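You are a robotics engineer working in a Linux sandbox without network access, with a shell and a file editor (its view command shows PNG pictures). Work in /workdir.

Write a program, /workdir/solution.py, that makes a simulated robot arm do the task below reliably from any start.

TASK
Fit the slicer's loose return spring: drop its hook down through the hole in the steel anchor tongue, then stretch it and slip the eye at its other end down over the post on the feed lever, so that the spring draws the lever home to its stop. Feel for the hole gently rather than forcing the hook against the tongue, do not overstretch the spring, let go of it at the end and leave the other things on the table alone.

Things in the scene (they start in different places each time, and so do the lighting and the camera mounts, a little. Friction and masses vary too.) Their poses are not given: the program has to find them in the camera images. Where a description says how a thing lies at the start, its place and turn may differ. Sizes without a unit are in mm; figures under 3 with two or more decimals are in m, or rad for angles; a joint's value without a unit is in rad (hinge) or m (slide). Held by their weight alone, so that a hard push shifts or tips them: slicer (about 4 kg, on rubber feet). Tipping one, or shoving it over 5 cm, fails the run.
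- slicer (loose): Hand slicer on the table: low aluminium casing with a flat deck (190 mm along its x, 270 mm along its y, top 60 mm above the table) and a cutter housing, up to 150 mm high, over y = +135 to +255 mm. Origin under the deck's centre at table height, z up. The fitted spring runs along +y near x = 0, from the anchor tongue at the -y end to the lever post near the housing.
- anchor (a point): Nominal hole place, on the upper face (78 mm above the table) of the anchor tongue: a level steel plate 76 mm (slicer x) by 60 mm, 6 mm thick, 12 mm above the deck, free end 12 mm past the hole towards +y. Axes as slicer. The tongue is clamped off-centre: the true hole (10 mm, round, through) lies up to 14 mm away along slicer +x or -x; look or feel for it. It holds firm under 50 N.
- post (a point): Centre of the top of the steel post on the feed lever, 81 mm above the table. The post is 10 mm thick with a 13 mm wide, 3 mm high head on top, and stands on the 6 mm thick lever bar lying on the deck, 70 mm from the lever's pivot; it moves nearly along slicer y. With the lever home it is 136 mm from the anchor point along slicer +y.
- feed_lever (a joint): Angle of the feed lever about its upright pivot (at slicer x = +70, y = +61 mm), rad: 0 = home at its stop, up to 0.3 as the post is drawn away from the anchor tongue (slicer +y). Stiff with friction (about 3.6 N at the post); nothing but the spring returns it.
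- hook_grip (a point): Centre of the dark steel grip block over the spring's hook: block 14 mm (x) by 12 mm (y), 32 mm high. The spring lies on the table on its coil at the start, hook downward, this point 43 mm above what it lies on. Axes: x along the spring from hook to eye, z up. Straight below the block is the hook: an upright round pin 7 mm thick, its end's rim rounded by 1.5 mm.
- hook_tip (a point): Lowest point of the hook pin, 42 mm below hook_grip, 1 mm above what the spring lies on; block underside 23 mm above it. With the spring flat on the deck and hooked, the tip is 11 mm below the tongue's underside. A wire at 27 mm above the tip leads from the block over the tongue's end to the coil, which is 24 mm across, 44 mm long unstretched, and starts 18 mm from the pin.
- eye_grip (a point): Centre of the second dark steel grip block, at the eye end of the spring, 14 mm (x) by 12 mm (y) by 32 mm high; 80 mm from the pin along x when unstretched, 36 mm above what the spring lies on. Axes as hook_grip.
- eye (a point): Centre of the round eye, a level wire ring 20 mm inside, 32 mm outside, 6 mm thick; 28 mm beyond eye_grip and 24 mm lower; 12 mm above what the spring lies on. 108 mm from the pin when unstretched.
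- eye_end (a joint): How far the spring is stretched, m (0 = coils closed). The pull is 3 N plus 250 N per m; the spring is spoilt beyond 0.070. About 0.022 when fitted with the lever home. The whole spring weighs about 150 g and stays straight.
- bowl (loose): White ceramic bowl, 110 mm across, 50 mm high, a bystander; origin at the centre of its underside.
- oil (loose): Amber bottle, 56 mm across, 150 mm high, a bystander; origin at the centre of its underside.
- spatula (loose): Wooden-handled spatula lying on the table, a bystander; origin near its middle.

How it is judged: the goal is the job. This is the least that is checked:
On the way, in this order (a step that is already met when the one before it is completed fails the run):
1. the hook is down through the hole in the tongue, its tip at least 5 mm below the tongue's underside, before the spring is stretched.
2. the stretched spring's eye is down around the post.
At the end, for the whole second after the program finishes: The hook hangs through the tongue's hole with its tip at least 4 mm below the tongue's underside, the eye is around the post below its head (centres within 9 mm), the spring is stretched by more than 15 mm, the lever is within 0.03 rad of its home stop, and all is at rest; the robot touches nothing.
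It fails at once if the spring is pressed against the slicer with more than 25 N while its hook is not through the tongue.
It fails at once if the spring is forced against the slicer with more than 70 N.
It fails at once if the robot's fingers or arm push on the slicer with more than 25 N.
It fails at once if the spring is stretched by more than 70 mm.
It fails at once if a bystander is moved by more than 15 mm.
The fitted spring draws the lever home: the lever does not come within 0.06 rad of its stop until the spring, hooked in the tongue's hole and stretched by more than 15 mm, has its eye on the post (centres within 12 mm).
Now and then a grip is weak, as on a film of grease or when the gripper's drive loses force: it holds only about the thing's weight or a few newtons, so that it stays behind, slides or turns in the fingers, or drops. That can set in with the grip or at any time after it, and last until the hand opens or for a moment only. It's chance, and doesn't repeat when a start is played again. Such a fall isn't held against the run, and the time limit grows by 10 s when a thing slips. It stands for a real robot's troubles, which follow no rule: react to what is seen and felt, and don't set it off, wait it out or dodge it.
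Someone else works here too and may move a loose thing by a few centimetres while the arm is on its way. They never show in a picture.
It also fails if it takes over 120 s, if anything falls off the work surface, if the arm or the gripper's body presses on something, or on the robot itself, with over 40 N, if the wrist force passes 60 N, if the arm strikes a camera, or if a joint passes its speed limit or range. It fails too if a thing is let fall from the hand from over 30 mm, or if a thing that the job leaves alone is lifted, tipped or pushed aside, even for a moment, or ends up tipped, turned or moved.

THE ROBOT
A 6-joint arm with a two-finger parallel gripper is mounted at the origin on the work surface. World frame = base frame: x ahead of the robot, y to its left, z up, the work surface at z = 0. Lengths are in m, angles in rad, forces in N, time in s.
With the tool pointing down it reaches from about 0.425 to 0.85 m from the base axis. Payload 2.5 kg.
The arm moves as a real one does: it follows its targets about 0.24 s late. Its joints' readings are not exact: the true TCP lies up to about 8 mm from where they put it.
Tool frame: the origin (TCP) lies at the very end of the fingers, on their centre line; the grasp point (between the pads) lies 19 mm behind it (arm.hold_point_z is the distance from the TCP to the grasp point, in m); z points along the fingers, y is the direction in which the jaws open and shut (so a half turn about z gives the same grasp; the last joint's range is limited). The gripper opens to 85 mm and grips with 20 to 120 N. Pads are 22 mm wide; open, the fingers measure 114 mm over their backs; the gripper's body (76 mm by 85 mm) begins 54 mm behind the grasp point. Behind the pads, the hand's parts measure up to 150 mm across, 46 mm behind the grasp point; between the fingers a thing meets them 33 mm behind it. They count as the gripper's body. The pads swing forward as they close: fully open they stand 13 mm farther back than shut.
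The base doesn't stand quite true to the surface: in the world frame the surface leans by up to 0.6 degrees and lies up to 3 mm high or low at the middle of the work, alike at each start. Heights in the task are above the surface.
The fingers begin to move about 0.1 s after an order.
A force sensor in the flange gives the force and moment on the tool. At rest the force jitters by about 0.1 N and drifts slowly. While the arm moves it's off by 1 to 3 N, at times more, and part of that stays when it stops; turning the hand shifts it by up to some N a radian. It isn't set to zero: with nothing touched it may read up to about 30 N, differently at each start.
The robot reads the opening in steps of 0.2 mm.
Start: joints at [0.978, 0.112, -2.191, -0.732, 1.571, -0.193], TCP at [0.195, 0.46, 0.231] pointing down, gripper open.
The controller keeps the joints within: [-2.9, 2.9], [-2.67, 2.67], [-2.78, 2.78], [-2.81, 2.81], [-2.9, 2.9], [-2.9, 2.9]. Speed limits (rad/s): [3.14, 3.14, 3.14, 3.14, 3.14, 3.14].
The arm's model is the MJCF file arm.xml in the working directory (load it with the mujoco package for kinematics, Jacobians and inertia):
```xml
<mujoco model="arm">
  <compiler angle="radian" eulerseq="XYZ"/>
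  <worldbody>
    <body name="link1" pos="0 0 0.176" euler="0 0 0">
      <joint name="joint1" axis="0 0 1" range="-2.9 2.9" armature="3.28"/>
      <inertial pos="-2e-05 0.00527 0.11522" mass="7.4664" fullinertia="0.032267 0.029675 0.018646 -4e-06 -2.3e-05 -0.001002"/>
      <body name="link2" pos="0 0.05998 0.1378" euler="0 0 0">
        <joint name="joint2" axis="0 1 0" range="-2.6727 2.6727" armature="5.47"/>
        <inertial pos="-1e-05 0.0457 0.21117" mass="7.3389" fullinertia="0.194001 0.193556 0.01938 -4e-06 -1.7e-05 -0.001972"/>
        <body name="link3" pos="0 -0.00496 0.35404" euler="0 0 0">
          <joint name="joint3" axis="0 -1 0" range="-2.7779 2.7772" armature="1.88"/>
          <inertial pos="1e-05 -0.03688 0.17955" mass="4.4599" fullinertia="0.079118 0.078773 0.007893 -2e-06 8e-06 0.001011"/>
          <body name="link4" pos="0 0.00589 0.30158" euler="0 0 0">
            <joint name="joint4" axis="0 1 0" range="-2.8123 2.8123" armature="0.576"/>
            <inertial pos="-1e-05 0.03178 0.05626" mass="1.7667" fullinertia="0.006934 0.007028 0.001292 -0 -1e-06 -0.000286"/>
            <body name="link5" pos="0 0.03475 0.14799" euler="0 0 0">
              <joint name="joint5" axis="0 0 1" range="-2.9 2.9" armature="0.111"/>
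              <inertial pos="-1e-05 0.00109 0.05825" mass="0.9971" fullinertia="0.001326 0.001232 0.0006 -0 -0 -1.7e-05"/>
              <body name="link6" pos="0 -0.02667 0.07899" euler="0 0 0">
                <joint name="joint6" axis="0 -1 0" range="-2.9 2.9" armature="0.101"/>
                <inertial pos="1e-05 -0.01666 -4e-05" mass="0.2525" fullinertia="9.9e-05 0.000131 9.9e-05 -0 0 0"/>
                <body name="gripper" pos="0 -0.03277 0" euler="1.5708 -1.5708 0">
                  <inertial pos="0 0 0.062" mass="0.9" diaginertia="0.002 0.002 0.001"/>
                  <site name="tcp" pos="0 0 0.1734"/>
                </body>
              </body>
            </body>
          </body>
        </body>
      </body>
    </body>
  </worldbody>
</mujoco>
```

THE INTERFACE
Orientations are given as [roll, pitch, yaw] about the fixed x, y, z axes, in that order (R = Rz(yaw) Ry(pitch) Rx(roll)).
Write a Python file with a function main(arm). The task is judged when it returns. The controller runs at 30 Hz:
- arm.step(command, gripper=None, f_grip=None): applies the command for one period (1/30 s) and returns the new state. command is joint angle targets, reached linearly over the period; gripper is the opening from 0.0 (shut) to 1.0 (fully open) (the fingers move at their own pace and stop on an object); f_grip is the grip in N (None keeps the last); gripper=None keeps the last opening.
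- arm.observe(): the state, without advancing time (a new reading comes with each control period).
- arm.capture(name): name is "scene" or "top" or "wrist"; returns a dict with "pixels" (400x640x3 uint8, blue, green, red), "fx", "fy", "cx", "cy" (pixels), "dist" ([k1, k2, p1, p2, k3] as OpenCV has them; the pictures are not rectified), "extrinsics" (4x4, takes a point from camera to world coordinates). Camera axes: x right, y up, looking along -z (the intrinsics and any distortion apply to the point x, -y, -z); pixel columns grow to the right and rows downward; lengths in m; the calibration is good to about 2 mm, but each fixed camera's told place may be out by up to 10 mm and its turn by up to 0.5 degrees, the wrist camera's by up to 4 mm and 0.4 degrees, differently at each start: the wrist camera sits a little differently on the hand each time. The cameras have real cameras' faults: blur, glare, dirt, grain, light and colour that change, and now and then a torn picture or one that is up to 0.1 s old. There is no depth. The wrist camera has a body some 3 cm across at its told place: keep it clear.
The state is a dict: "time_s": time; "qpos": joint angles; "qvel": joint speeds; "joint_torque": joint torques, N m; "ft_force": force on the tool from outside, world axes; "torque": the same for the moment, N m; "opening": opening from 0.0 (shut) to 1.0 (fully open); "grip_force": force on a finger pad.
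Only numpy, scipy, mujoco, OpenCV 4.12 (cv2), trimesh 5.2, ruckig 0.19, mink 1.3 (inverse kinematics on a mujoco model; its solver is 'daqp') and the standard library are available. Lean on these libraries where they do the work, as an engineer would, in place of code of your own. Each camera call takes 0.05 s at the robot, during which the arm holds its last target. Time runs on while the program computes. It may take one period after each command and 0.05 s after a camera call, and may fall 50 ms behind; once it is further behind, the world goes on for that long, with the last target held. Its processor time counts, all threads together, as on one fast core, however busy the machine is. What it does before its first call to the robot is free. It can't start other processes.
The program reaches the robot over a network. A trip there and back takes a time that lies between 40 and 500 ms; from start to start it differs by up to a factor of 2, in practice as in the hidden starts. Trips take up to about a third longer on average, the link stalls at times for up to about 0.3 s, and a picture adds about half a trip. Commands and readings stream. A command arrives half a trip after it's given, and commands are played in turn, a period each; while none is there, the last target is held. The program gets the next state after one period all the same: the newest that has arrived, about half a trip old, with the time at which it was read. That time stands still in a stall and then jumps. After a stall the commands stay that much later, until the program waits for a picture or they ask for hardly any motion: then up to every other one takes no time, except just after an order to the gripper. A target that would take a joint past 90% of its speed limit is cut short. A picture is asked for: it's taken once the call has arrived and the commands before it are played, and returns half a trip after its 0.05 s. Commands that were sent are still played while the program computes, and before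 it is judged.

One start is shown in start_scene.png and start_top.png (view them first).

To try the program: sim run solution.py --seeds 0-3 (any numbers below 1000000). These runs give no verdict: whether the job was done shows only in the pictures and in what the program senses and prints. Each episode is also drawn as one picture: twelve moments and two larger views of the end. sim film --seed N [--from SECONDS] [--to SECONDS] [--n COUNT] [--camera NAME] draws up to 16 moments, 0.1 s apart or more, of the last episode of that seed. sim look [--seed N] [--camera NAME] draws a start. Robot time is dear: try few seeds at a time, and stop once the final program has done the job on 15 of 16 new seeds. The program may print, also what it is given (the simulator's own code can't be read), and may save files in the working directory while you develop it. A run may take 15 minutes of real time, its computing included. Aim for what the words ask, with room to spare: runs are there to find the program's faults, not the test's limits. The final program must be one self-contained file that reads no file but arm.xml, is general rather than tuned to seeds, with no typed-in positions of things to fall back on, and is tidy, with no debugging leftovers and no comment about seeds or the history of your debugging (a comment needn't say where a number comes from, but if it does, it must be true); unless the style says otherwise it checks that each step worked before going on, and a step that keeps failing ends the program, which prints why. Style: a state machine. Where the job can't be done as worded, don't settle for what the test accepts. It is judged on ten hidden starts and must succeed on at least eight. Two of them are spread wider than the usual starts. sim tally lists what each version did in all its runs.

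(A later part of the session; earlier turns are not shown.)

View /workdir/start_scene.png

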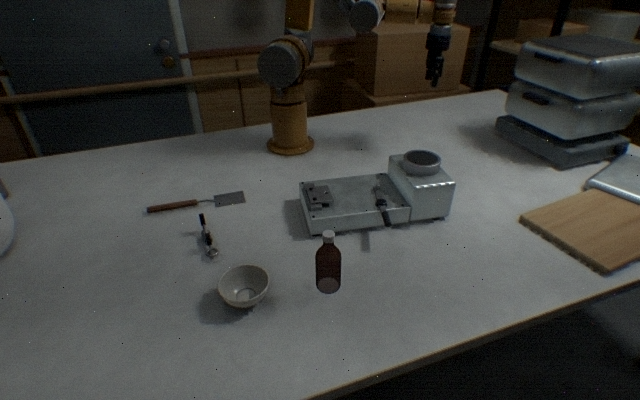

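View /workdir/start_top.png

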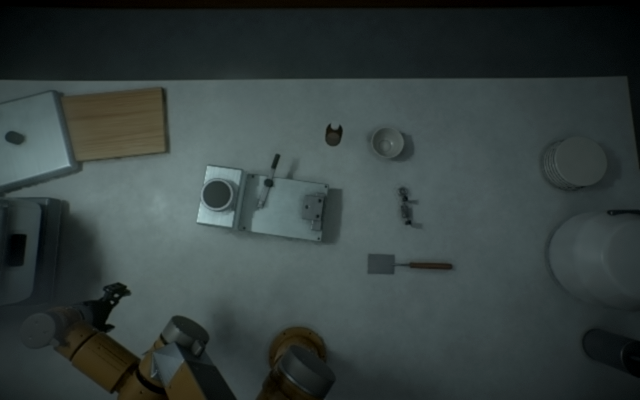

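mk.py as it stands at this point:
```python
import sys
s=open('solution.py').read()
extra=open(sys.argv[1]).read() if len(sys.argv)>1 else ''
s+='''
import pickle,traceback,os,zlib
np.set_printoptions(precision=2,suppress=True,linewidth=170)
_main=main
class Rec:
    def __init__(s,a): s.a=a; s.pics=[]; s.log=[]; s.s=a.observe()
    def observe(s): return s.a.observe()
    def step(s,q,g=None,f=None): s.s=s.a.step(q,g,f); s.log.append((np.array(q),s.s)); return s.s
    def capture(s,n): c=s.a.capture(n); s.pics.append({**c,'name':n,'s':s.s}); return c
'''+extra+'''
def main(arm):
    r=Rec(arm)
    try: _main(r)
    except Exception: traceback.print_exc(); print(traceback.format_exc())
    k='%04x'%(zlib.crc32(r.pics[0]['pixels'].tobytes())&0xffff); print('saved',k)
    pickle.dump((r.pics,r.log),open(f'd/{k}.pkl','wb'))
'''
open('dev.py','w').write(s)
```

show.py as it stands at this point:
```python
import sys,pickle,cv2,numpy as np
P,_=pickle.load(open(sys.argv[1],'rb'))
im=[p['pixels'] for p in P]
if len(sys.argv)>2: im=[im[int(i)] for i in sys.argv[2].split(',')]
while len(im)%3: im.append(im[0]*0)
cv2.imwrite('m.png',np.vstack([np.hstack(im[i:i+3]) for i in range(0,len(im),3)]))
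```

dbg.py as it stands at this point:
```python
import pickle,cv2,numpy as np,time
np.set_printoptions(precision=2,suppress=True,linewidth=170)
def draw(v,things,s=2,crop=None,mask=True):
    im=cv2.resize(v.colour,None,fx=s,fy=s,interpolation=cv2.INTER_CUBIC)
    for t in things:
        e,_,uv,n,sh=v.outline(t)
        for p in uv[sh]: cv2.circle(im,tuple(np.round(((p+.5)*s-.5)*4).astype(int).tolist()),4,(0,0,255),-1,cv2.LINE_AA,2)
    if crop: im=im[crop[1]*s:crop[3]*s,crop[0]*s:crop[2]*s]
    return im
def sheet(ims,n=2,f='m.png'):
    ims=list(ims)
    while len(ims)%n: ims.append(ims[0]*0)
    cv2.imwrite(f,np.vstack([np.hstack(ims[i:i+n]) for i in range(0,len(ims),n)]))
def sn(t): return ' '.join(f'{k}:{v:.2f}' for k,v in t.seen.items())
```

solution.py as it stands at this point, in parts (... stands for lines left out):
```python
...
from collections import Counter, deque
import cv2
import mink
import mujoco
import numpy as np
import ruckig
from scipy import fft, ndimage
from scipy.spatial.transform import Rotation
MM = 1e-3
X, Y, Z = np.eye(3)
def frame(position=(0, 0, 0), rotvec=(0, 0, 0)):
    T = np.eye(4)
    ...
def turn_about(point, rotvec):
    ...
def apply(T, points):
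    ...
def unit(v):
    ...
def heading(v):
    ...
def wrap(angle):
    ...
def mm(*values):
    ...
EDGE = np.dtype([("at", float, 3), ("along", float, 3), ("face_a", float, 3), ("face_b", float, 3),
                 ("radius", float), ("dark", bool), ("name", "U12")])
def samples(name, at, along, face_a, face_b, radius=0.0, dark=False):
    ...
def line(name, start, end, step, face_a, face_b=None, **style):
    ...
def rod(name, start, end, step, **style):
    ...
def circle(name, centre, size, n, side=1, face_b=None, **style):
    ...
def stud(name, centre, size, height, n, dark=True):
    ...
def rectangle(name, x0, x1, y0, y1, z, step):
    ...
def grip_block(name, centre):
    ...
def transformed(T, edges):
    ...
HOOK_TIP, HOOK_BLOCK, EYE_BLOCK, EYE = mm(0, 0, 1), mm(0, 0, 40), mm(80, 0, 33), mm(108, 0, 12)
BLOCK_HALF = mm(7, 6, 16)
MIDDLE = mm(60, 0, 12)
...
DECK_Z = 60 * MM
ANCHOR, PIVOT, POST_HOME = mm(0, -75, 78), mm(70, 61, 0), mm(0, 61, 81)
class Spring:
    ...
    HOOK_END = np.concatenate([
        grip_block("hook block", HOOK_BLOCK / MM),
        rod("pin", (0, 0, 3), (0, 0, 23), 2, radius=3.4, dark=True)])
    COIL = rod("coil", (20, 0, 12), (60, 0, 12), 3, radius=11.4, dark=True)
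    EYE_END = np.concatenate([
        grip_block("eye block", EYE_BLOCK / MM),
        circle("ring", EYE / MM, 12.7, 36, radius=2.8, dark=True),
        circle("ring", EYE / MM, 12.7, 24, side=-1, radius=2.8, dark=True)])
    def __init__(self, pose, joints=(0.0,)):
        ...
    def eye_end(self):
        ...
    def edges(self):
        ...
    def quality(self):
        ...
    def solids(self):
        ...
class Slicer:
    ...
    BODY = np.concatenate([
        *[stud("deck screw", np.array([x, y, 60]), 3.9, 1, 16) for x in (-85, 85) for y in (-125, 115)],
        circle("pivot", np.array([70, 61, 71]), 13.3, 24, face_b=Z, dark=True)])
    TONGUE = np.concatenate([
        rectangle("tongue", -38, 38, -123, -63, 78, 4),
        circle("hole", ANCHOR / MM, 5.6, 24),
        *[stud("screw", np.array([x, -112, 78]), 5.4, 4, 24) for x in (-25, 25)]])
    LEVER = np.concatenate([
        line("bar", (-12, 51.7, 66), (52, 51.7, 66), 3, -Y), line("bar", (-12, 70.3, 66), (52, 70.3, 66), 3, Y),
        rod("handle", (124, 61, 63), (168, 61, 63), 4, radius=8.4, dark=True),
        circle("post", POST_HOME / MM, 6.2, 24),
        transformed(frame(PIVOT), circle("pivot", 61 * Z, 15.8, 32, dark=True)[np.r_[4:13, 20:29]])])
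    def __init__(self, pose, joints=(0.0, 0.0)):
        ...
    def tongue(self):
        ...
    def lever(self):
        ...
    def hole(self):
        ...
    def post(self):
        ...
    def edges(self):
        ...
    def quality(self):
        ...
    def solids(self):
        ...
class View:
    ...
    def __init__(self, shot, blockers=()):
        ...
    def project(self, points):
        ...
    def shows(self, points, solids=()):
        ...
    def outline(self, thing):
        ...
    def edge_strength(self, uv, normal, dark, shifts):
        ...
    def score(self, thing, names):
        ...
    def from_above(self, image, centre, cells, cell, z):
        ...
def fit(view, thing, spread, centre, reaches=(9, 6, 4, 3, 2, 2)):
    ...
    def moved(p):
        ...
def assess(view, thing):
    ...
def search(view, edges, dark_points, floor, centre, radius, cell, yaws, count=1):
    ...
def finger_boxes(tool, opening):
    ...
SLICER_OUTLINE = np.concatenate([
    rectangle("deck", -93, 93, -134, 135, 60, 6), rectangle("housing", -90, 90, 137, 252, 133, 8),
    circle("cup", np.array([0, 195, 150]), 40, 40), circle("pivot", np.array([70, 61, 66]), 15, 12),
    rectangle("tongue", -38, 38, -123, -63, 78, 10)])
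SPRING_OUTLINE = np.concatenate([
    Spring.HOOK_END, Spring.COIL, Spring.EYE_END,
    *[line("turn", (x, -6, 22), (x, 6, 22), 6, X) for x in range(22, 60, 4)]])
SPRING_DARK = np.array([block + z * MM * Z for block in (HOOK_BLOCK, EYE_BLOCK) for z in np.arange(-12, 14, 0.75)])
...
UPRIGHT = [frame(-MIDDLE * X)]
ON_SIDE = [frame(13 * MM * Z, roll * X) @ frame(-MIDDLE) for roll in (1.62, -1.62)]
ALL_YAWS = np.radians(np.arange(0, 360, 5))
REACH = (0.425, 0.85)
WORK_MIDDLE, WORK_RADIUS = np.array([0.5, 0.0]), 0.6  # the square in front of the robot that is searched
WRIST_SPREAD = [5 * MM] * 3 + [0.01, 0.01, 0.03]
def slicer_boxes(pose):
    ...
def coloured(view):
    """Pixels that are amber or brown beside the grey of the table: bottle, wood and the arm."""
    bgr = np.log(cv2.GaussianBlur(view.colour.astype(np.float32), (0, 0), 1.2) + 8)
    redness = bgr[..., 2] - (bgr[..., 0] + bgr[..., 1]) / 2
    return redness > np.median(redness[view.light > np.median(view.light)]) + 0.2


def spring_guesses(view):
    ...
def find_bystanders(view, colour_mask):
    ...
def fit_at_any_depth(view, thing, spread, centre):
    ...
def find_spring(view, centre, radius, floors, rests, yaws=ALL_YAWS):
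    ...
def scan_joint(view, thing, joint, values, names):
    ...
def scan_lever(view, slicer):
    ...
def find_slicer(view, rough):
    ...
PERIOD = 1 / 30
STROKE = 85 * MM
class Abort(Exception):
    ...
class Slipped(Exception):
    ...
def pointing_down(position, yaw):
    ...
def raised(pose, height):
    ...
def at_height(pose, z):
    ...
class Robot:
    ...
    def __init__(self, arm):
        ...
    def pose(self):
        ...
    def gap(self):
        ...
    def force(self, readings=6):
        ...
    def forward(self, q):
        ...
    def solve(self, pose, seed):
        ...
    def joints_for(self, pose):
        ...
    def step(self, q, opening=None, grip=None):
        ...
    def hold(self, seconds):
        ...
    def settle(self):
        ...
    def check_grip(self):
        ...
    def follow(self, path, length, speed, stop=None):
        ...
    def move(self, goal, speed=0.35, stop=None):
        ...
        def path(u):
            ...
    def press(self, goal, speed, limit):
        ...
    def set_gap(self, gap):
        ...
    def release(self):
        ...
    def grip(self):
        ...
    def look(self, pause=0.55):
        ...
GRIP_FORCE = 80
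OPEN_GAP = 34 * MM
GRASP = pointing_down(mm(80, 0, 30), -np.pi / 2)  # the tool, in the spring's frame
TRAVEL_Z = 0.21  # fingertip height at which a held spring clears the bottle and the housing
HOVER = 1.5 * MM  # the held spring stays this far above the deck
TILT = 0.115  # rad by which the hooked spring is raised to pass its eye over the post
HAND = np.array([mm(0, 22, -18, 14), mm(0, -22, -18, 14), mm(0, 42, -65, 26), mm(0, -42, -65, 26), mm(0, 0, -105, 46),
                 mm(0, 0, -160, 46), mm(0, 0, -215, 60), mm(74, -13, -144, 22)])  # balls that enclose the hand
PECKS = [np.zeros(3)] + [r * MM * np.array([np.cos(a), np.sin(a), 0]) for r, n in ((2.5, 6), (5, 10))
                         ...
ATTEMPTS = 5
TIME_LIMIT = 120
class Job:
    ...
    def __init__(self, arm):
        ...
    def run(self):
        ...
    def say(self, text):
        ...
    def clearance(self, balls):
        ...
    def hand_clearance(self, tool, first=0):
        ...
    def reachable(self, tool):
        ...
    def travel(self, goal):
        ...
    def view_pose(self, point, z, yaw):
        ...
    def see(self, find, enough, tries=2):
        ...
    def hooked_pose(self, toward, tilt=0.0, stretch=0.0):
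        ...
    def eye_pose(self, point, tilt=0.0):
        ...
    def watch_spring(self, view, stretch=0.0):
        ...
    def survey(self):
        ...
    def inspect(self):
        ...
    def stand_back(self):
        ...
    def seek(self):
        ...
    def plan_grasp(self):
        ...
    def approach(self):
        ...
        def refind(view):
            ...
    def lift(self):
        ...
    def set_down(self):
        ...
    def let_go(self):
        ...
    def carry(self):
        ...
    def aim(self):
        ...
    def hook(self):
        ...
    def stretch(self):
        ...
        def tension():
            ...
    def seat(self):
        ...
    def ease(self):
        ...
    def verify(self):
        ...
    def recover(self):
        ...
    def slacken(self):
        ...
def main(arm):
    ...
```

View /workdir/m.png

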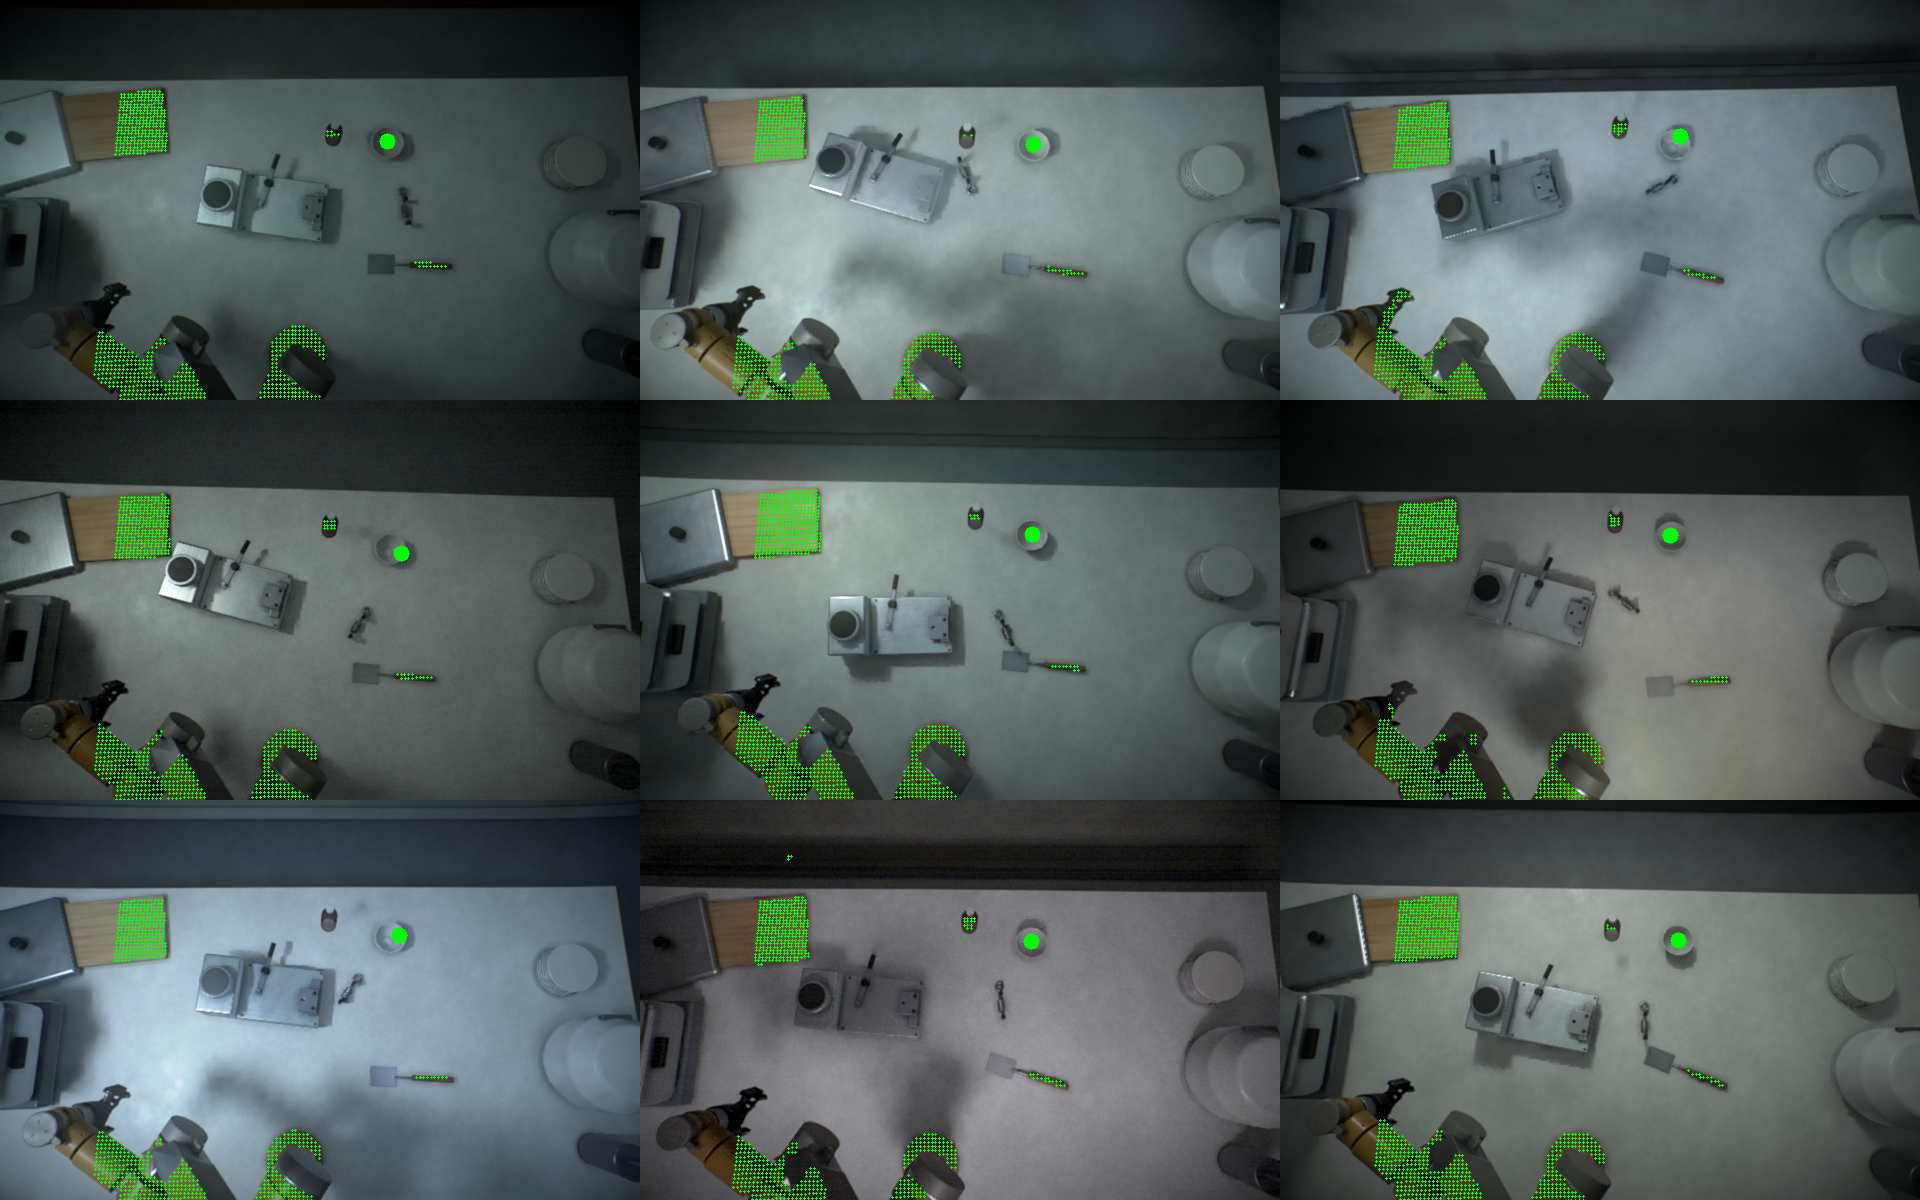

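```bash
cd /workdir; sed -i 's/np.median(view.light)\]) + 0.2/np.median(view.light)]) + 0.13/' solution.py; python mk.py; sim run dev.py --seeds 1-2
```

```text
seed 1: ran (51.06 s, 1.77 s of it while the program computed)
  peaks (forces smoothed over 0.04 s; joint_speed as a share of its limit): {'wrist_N': 18.95, 'joint_speed': 0.49}
  printed:
      0.0 s  survey
      0.0 s  inspect
      4.3 s    tongue -5.2 mm off centre, lever at 0.17 rad
      4.3 s  seek
      7.6 s  approach
     15.5 s  lift
     17.9 s    match 1.74 shift 0.2 tip [ 0.01 76.83 29.44] eye [  0.04 -31.15  18.23] grip 79
     17.9 s  carry
     21.8 s    q 0.93 joints [-0.01  0.17] hole moved [-0.02  0.32 -0.52]
     21.8 s  aim
     24.2 s    q 0.70 {'bar': 0.81, 'deck screw': 0.0, 'handle': 0.0, 'hole': 0.96, 'pivot': 0.81, 'post': 0.88, 'screw': 1.0, 'tongue': 0.74} hole moved [-0.05 -0.07 -0.34]
     24.8 s    q 0.71 {'bar': 0.81, 'deck screw': 0.0, 'handle': 0.0, 'hole': 0.96, 'pivot': 0.81, 'post': 0.88, 'screw': 1.0, 'tongue': 0.79} hole moved [-0.05 -0.11 -0.32]
     24.8 s  hook
     31.2 s  stretch
     34.7 s    pull 6.7 N
     37.5 s    pull 11.9 N
     38.2 s  seat
     38.2 s    miss [ 0.08  4.5  -0.  ] post moved [0.38 0.29 0.11] height 8.0
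     42.7 s  ease
     45.0 s    slip: the eye is not to be seen in the hand
     45.0 s  recover
     47.8 s  verify
     49.5 s    lever 0.001 rad, stretch 21 mm, eye 6 mm from the post's centre, tip 12 mm below the tongue (match 0.71)
     49.5 s  done: the spring is fitted and the lever is home
    saved a2a8
seed 2: stopped at 120.01 s: out of time (120.01 s, 26.52 s of it while the program computed)
  peaks (forces smoothed over 0.04 s; joint_speed as a share of its limit): {'wrist_N': 12.31, 'joint_speed': 0.66}; upsets: ['spring was moved 19 mm at 9.5 s']
  printed:
      0.0 s  survey
      0.0 s  inspect
      4.7 s    tongue +2.8 mm off centre, lever at 0.20 rad
      4.7 s  seek
      7.8 s  approach
     18.4 s  lift
     20.9 s    match 1.88 shift 0.5 tip [-0.11 79.6  29.95] eye [  0.04 -28.37  18.67] grip 79
     20.9 s  carry
     24.7 s    q 0.99 joints [0.  0.2] hole moved [-0.1   0.76 -0.2 ]
     24.7 s  aim
     27.2 s    q 0.70 {'bar': 0.31, 'deck screw': 0.0, 'handle': 0.0, 'hole': 0.88, 'pivot': 0.86, 'post': 1.0, 'screw': 0.88, 'tongue': 0.9} hole moved [ 0.04  0.47 -0.01]
     27.9 s    q 0.65 {'bar': 0.52, 'deck screw': 0.0, 'handle': 0.0, 'hole': 0.83, 'pivot': 0.6, 'post': 0.42, 'screw': 0.92, 'tongue': 0.9} hole moved [0.2  0.65 0.36]
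     27.9 s  hook
     34.7 s  stretch
     38.2 s    pull 6.9 N
     41.2 s    pull 12.3 N
     42.1 s    slip: the eye is not to be seen in the hand
     42.1 s  recover
     51.0 s  verify
     52.7 s    lever 0.203 rad, stretch 39 mm, eye 3 mm from the post's centre, tip 11 mm below the tongue (match 0.40)
     53.5 s    lever 0.204 rad, stretch 38 mm, eye 4 mm from the post's centre, tip 11 mm below the tongue (match 0.40)
     54.2 s    lever 0.205 rad, stretch 39 mm, eye 3 mm from the post's centre, tip 11 mm below the tongue (match 0.38)
     54.2 s  seek
     58.6 s    no good match (0.53)
     58.6 s  stand_back
     62.7 s  survey
     62.7 s  seek
     68.7 s    no good match (0.00)
     77.9 s    no good match (0.19)
     86.9 s    no good match (0.01)
     86.9 s  stand_back
     90.1 s  survey
     90.1 s  seek
     96.2 s    no good match (0.00)
    105.4 s    no good match (0.21)
    114.5 s    no good match (0.00)
seed 1 drawn, picture: /workdir/pics/film_7_1.png
seed 2 drawn, picture: /workdir/pics/film_7_2.png
2 run
```

View /workdir/pics/film_7_2.png

```bash
cd /workdir; ls d; python show.py d/a2a8.pkl 4,5,6,8,9,11,12,13,14
```

View /workdir/m.png

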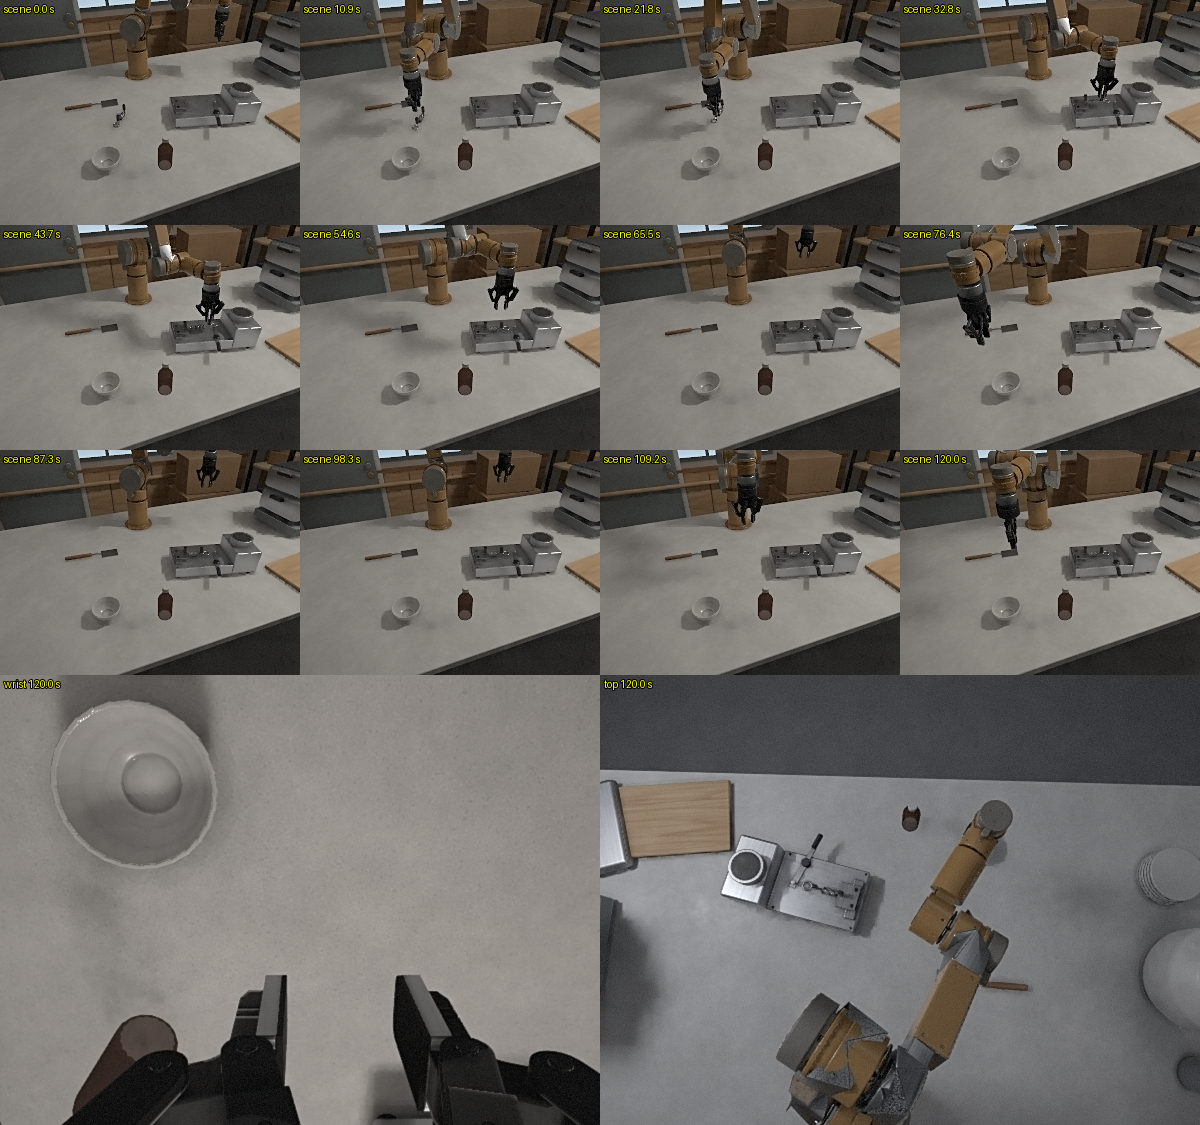

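```text
a2a8.pkl
e0.pkl
e1.pkl
e2.pkl
e3.pkl
e4.pkl
```

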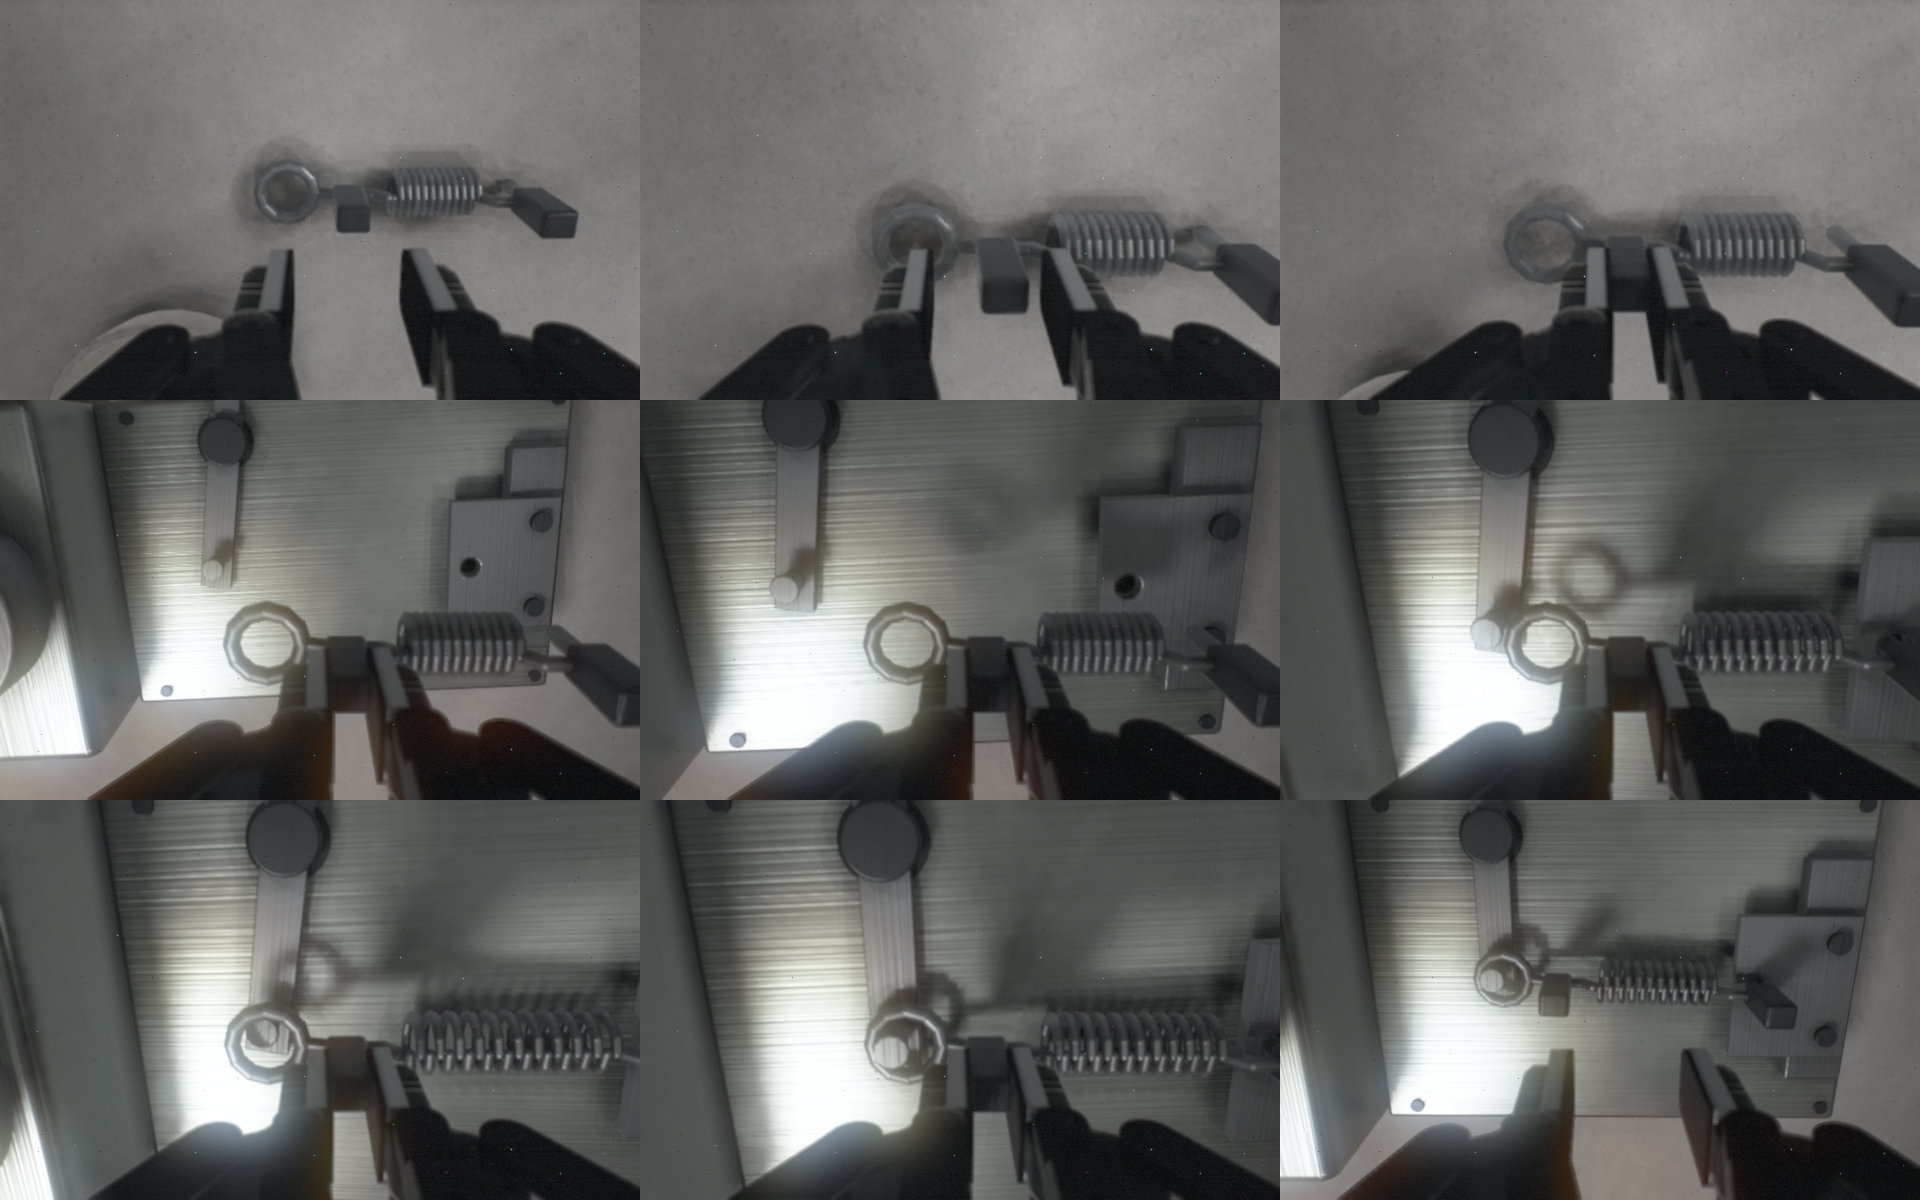

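```bash
cd /workdir; cat > fl.py <<'E'
import sys; from solution import *; from dbg import *
P,L=pickle.load(open(f'd/{sys.argv[1]}.pkl','rb')); a,b=map(float,sys.argv[2:4]); st=int(sys.argv[4]) if len(sys.argv)>4 else 8
m=mujoco.MjModel.from_xml_path('arm.xml'); d=mujoco.MjData(m)
def fk(q): d.qpos[:]=q; mujoco.mj_kinematics(m,d); return d.site_xpos[0]*1e3
np.set_printoptions(precision=1); f0=None
for q,s in L[::st]:
    if a<s['time_s']<b:
        f0=s['ft_force'] if f0 is None else f0
        print(f"{s['time_s']:.1f}",fk(q),fk(s['qpos'])-fk(q),s['ft_force']-f0,f"{s['opening']*85:.1f} {s['grip_force']:.0f}")
E
python fl.py a2a8 25 48 9
```

```text
25.3 [554.  193.9 127.7] [ -4.9 -14.7  12.3] [0. 0. 0.] 11.5 79
25.6 [555.  197.  125.1] [ -3.8 -11.2   9.1] [-0.1 -0.3 -0.3] 11.5 79
25.9 [555.  197.  118.6] [-0.9 -2.1  7.9] [ 0.2 -0.  -0.2] 11.5 79
26.2 [555.  197.  116.1] [ 0.1 -0.3  8.4] [ 0.2 -0.  -0.1] 11.5 79
26.5 [555.  197.  116.1] [0.6 0.  2.1] [ 0.2 -0.3 -0.3] 11.5 79
26.8 [555.  197.  116.1] [0.2 0.  0.4] [-0.2 -0.5  0.2] 11.5 79
27.1 [555.  197.  115.6] [0.1 0.  0.6] [-0.  -0.4 -0.1] 11.5 79
27.4 [555.  197.  113.8] [0.  0.  2.3] [-0.1 -0.2 -0. ] 11.5 79
27.7 [555. 197. 112.] [0.  0.  3.2] [ 0.1 -0.2  0.1] 11.5 79
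28.0 [555.  197.  110.2] [-0.   0.   3.3] [-0.1 -0.2  0.1] 11.5 79
28.3 [555.  197.  108.4] [0.  0.  3.3] [ 0.3 -0.4 -0. ] 11.5 79
28.6 [555.  197.  108.1] [0.  0.  1.8] [-0.1 -0.2 -0.1] 11.5 79
28.9 [555.  197.  108.1] [-0.  -0.   0.3] [ 0.   0.1 -0.2] 11.5 79
29.2 [555.  197.  108.1] [0.  0.  0.1] [ 0.1  0.1 -0.1] 11.5 79
29.5 [555.  197.  106.4] [0.  0.  1.7] [ 0.1  0.  -0.1] 11.5 79
29.8 [555. 197. 104.] [0.1 0.  3.9] [-0.   0.  -0.1] 11.5 79
30.1 [555.  197.  101.6] [-0.   0.   4.1] [-0.5 -0.3  0.3] 11.5 79
30.4 [555.  197.   99.2] [0.  0.  4.1] [ 0.2  0.2 -0.1] 11.5 79
30.7 [555.  197.   97.6] [0.  0.  3.6] [-0.2  0.   0. ] 11.5 79
31.0 [555.  197.   97.6] [-0. -0.  1.] [-0.1 -0.4 -0.1] 11.5 79
31.3 [555.  197.   97.7] [ 0.  -0.   0.1] [-0.1 -0.5  0.1] 11.5 79
31.6 [555.2 195.8 102.3] [-0.2  1.2 -4.7] [-0.4 -0.4 -0. ] 11.5 79
31.9 [555.4 194.7 106.3] [-0.9  2.7 -8.5] [ 0.1  0.  -0.7] 11.5 79
32.2 [555.4 194.7 106.3] [ 0.   0.4 -2.6] [-0.5 -0.8 -0.8] 11.5 79
32.5 [555.4 194.7 106.3] [-0.   0.  -0.4] [-0.3 -0.4 -1. ] 11.5 79
32.8 [555.4 194.7 106.3] [-0.1  0.1 -0.1] [-0.1 -0.4 -0.9] 11.5 79
33.1 [554.2 199.9 106.9] [ 1.2 -5.1 -0.6] [-0.3 -0.5 -1. ] 11.5 79
33.4 [552.1 208.5 107.8] [  3.2 -13.7  -1.5] [-0.3 -0.8 -1. ] 11.5 79
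33.7 [551.7 210.2 107.9] [ 1.8 -9.6 -1.4] [ 1.9 -4.6 -1.7] 11.5 79
34.0 [551.7 210.2 107.9] [ 0.2 -2.5 -0.6] [ 1.9 -6.9 -2.7] 11.5 79
34.3 [551.7 210.2 107.9] [-0.1 -1.4 -0.5] [ 1.8 -7.  -2.5] 11.5 79
34.6 [551.7 210.2 107.9] [-0.1 -1.2 -0.5] [ 1.8 -6.7 -2.2] 11.5 79
35.4 [551.7 210.2 107.9] [-0.1 -1.2 -0.5] [ 1.7 -7.  -2.3] 11.5 79
35.7 [550.5 215.4 108.5] [ 1.1 -6.4 -1. ] [ 1.6 -6.8 -2.4] 11.5 79
36.0 [548.4 224.1 109.4] [  3.1 -14.5  -1.9] [ 2.  -7.1 -2.4] 11.5 79
36.3 [546.5 232.3 110.3] [  3.7 -17.   -2.2] [ 2.3 -8.1 -3. ] 11.5 79
36.6 [546.2 233.2 110.4] [  2.1 -10.6  -1.7] [  3.  -10.2  -3.3] 11.5 78
36.9 [546.2 233.2 110.4] [ 0.6 -4.7 -1.1] [  3.3 -11.6  -3.8] 11.5 78
37.2 [546.2 233.2 110.4] [ 0.3 -3.5 -1. ] [  3.4 -11.6  -3.8] 11.5 78
37.5 [546.2 233.2 110.4] [ 0.3 -3.4 -1. ] [  3.6 -11.9  -4. ] 11.5 78
38.3 [546.2 233.2 110.4] [ 0.3 -3.4 -1. ] [  3.5 -11.9  -4. ] 11.5 78
38.6 [546.3 236.8 110.8] [ 0.2 -7.  -1.4] [  3.5 -11.6  -4. ] 11.5 78
38.8 [546.3 236.9 110.8] [ 0.3 -5.9 -1. ] [  3.3 -12.3  -4.4] 11.5 78
39.2 [546.3 236.9 110.8] [ 0.4 -3.9 -0.4] [  3.2 -12.1  -4.8] 11.5 78
39.5 [546.3 236.9 110.8] [ 0.4 -3.7 -0.4] [  3.3 -12.3  -4.8] 11.5 78
39.8 [546.3 236.9 110.7] [ 0.4 -3.7 -0.3] [  3.2 -12.3  -4.7] 11.5 78
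40.1 [546.2 237.3 108.7] [ 0.4 -4.1  1.7] [  3.3 -12.2  -4.9] 11.5 78
40.3 [546.1 237.7 106.3] [ 0.5 -4.5  4.1] [  3.  -12.3  -5.1] 11.5 78
40.6 [546.  238.1 104. ] [ 0.3 -4.7  4.5] [  3.6 -12.3  -3.8] 11.5 78
41.0 [546.  238.6 101.6] [ 0.4 -4.7  4.7] [  3.5 -12.7  -3. ] 11.5 78
41.3 [545.9 239.   99.2] [ 0.4 -4.7  4.7] [  3.4 -11.9  -2.6] 11.5 78
41.6 [545.8 239.4  97.1] [ 0.5 -4.6  4.5] [  3.3 -12.1  -2. ] 11.5 78
41.8 [545.8 239.4  97. ] [ 0.5 -4.2  2.5] [  3.2 -12.3  -2.4] 11.5 78
42.2 [545.8 239.4  97. ] [ 0.4 -3.8  0.6] [  3.2 -12.3  -1.7] 11.5 78
42.5 [545.8 239.4  97. ] [ 0.5 -3.8  0.2] [  3.2 -12.1  -1.6] 11.5 78
42.8 [545.8 239.4  97. ] [ 0.5 -3.8  0.2] [  3.1 -12.2  -1.8] 11.5 78
43.1 [546.6 234.9  97.1] [-0.3  0.7  0.2] [  2.9 -12.1  -1.8] 11.5 78
43.4 [547.6 229.   97.2] [-1.2  6.5  0.2] [  2.7 -11.8  -2. ] 11.5 78
43.7 [548.6 223.1  97.2] [-1.2  8.1 -0.3] [  2.6 -10.3  -1.1] 11.5 79
44.0 [549.1 220.4  97.3] [-1.4  7.6 -0.4] [ 1.6 -4.4 -0.9] 11.5 79
44.3 [549.1 220.4  97.3] [-0.5  2.3 -0.1] [ 0.5 -3.3 -1.1] 11.5 79
45.2 [549.1 220.4  97.3] [ 0.  -0.1  0. ] [ 1.3 -4.8 -1. ] 11.5 79
45.5 [549.2 220.1  97.3] [-0.   0.2  0. ] [ 1.5 -5.  -1.2] 11.5 79
45.8 [550.5 214.7  97.3] [-1.3  5.6 -0.1] [ 1.4 -4.9 -1.1] 11.5 79
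46.1 [551.9 208.9  97.4] [-2.5 10.6 -0.1] [ 1.  -1.1 -1.3] 11.5 79
46.4 [552.8 205.   97.5] [-3.4 13.6 -0.1] [-0.3 11.4 -2.8] 11.5 79
46.7 [552.8 205.   97.5] [-3.2 11.2 -0.3] [-1.6 16.4 -3.2] 11.5 79
47.0 [552.8 205.   97.8] [0.1 1.2 0.2] [-0.4  0.6  2.1] 34.0 0
47.3 [552.8 205.  113.2] [  0.2   0.9 -15.2] [-0.9  2.9  1.7] 34.0 2
47.6 [552.8 205.  135. ] [ -1.    0.4 -35.1] [ 0.5  4.3 -3.8] 34.0 2
47.9 [553.  204.5 138.5] [  0.8  -1.2 -17.3] [ 0.1 -0.7  1.9] 34.0 0
```

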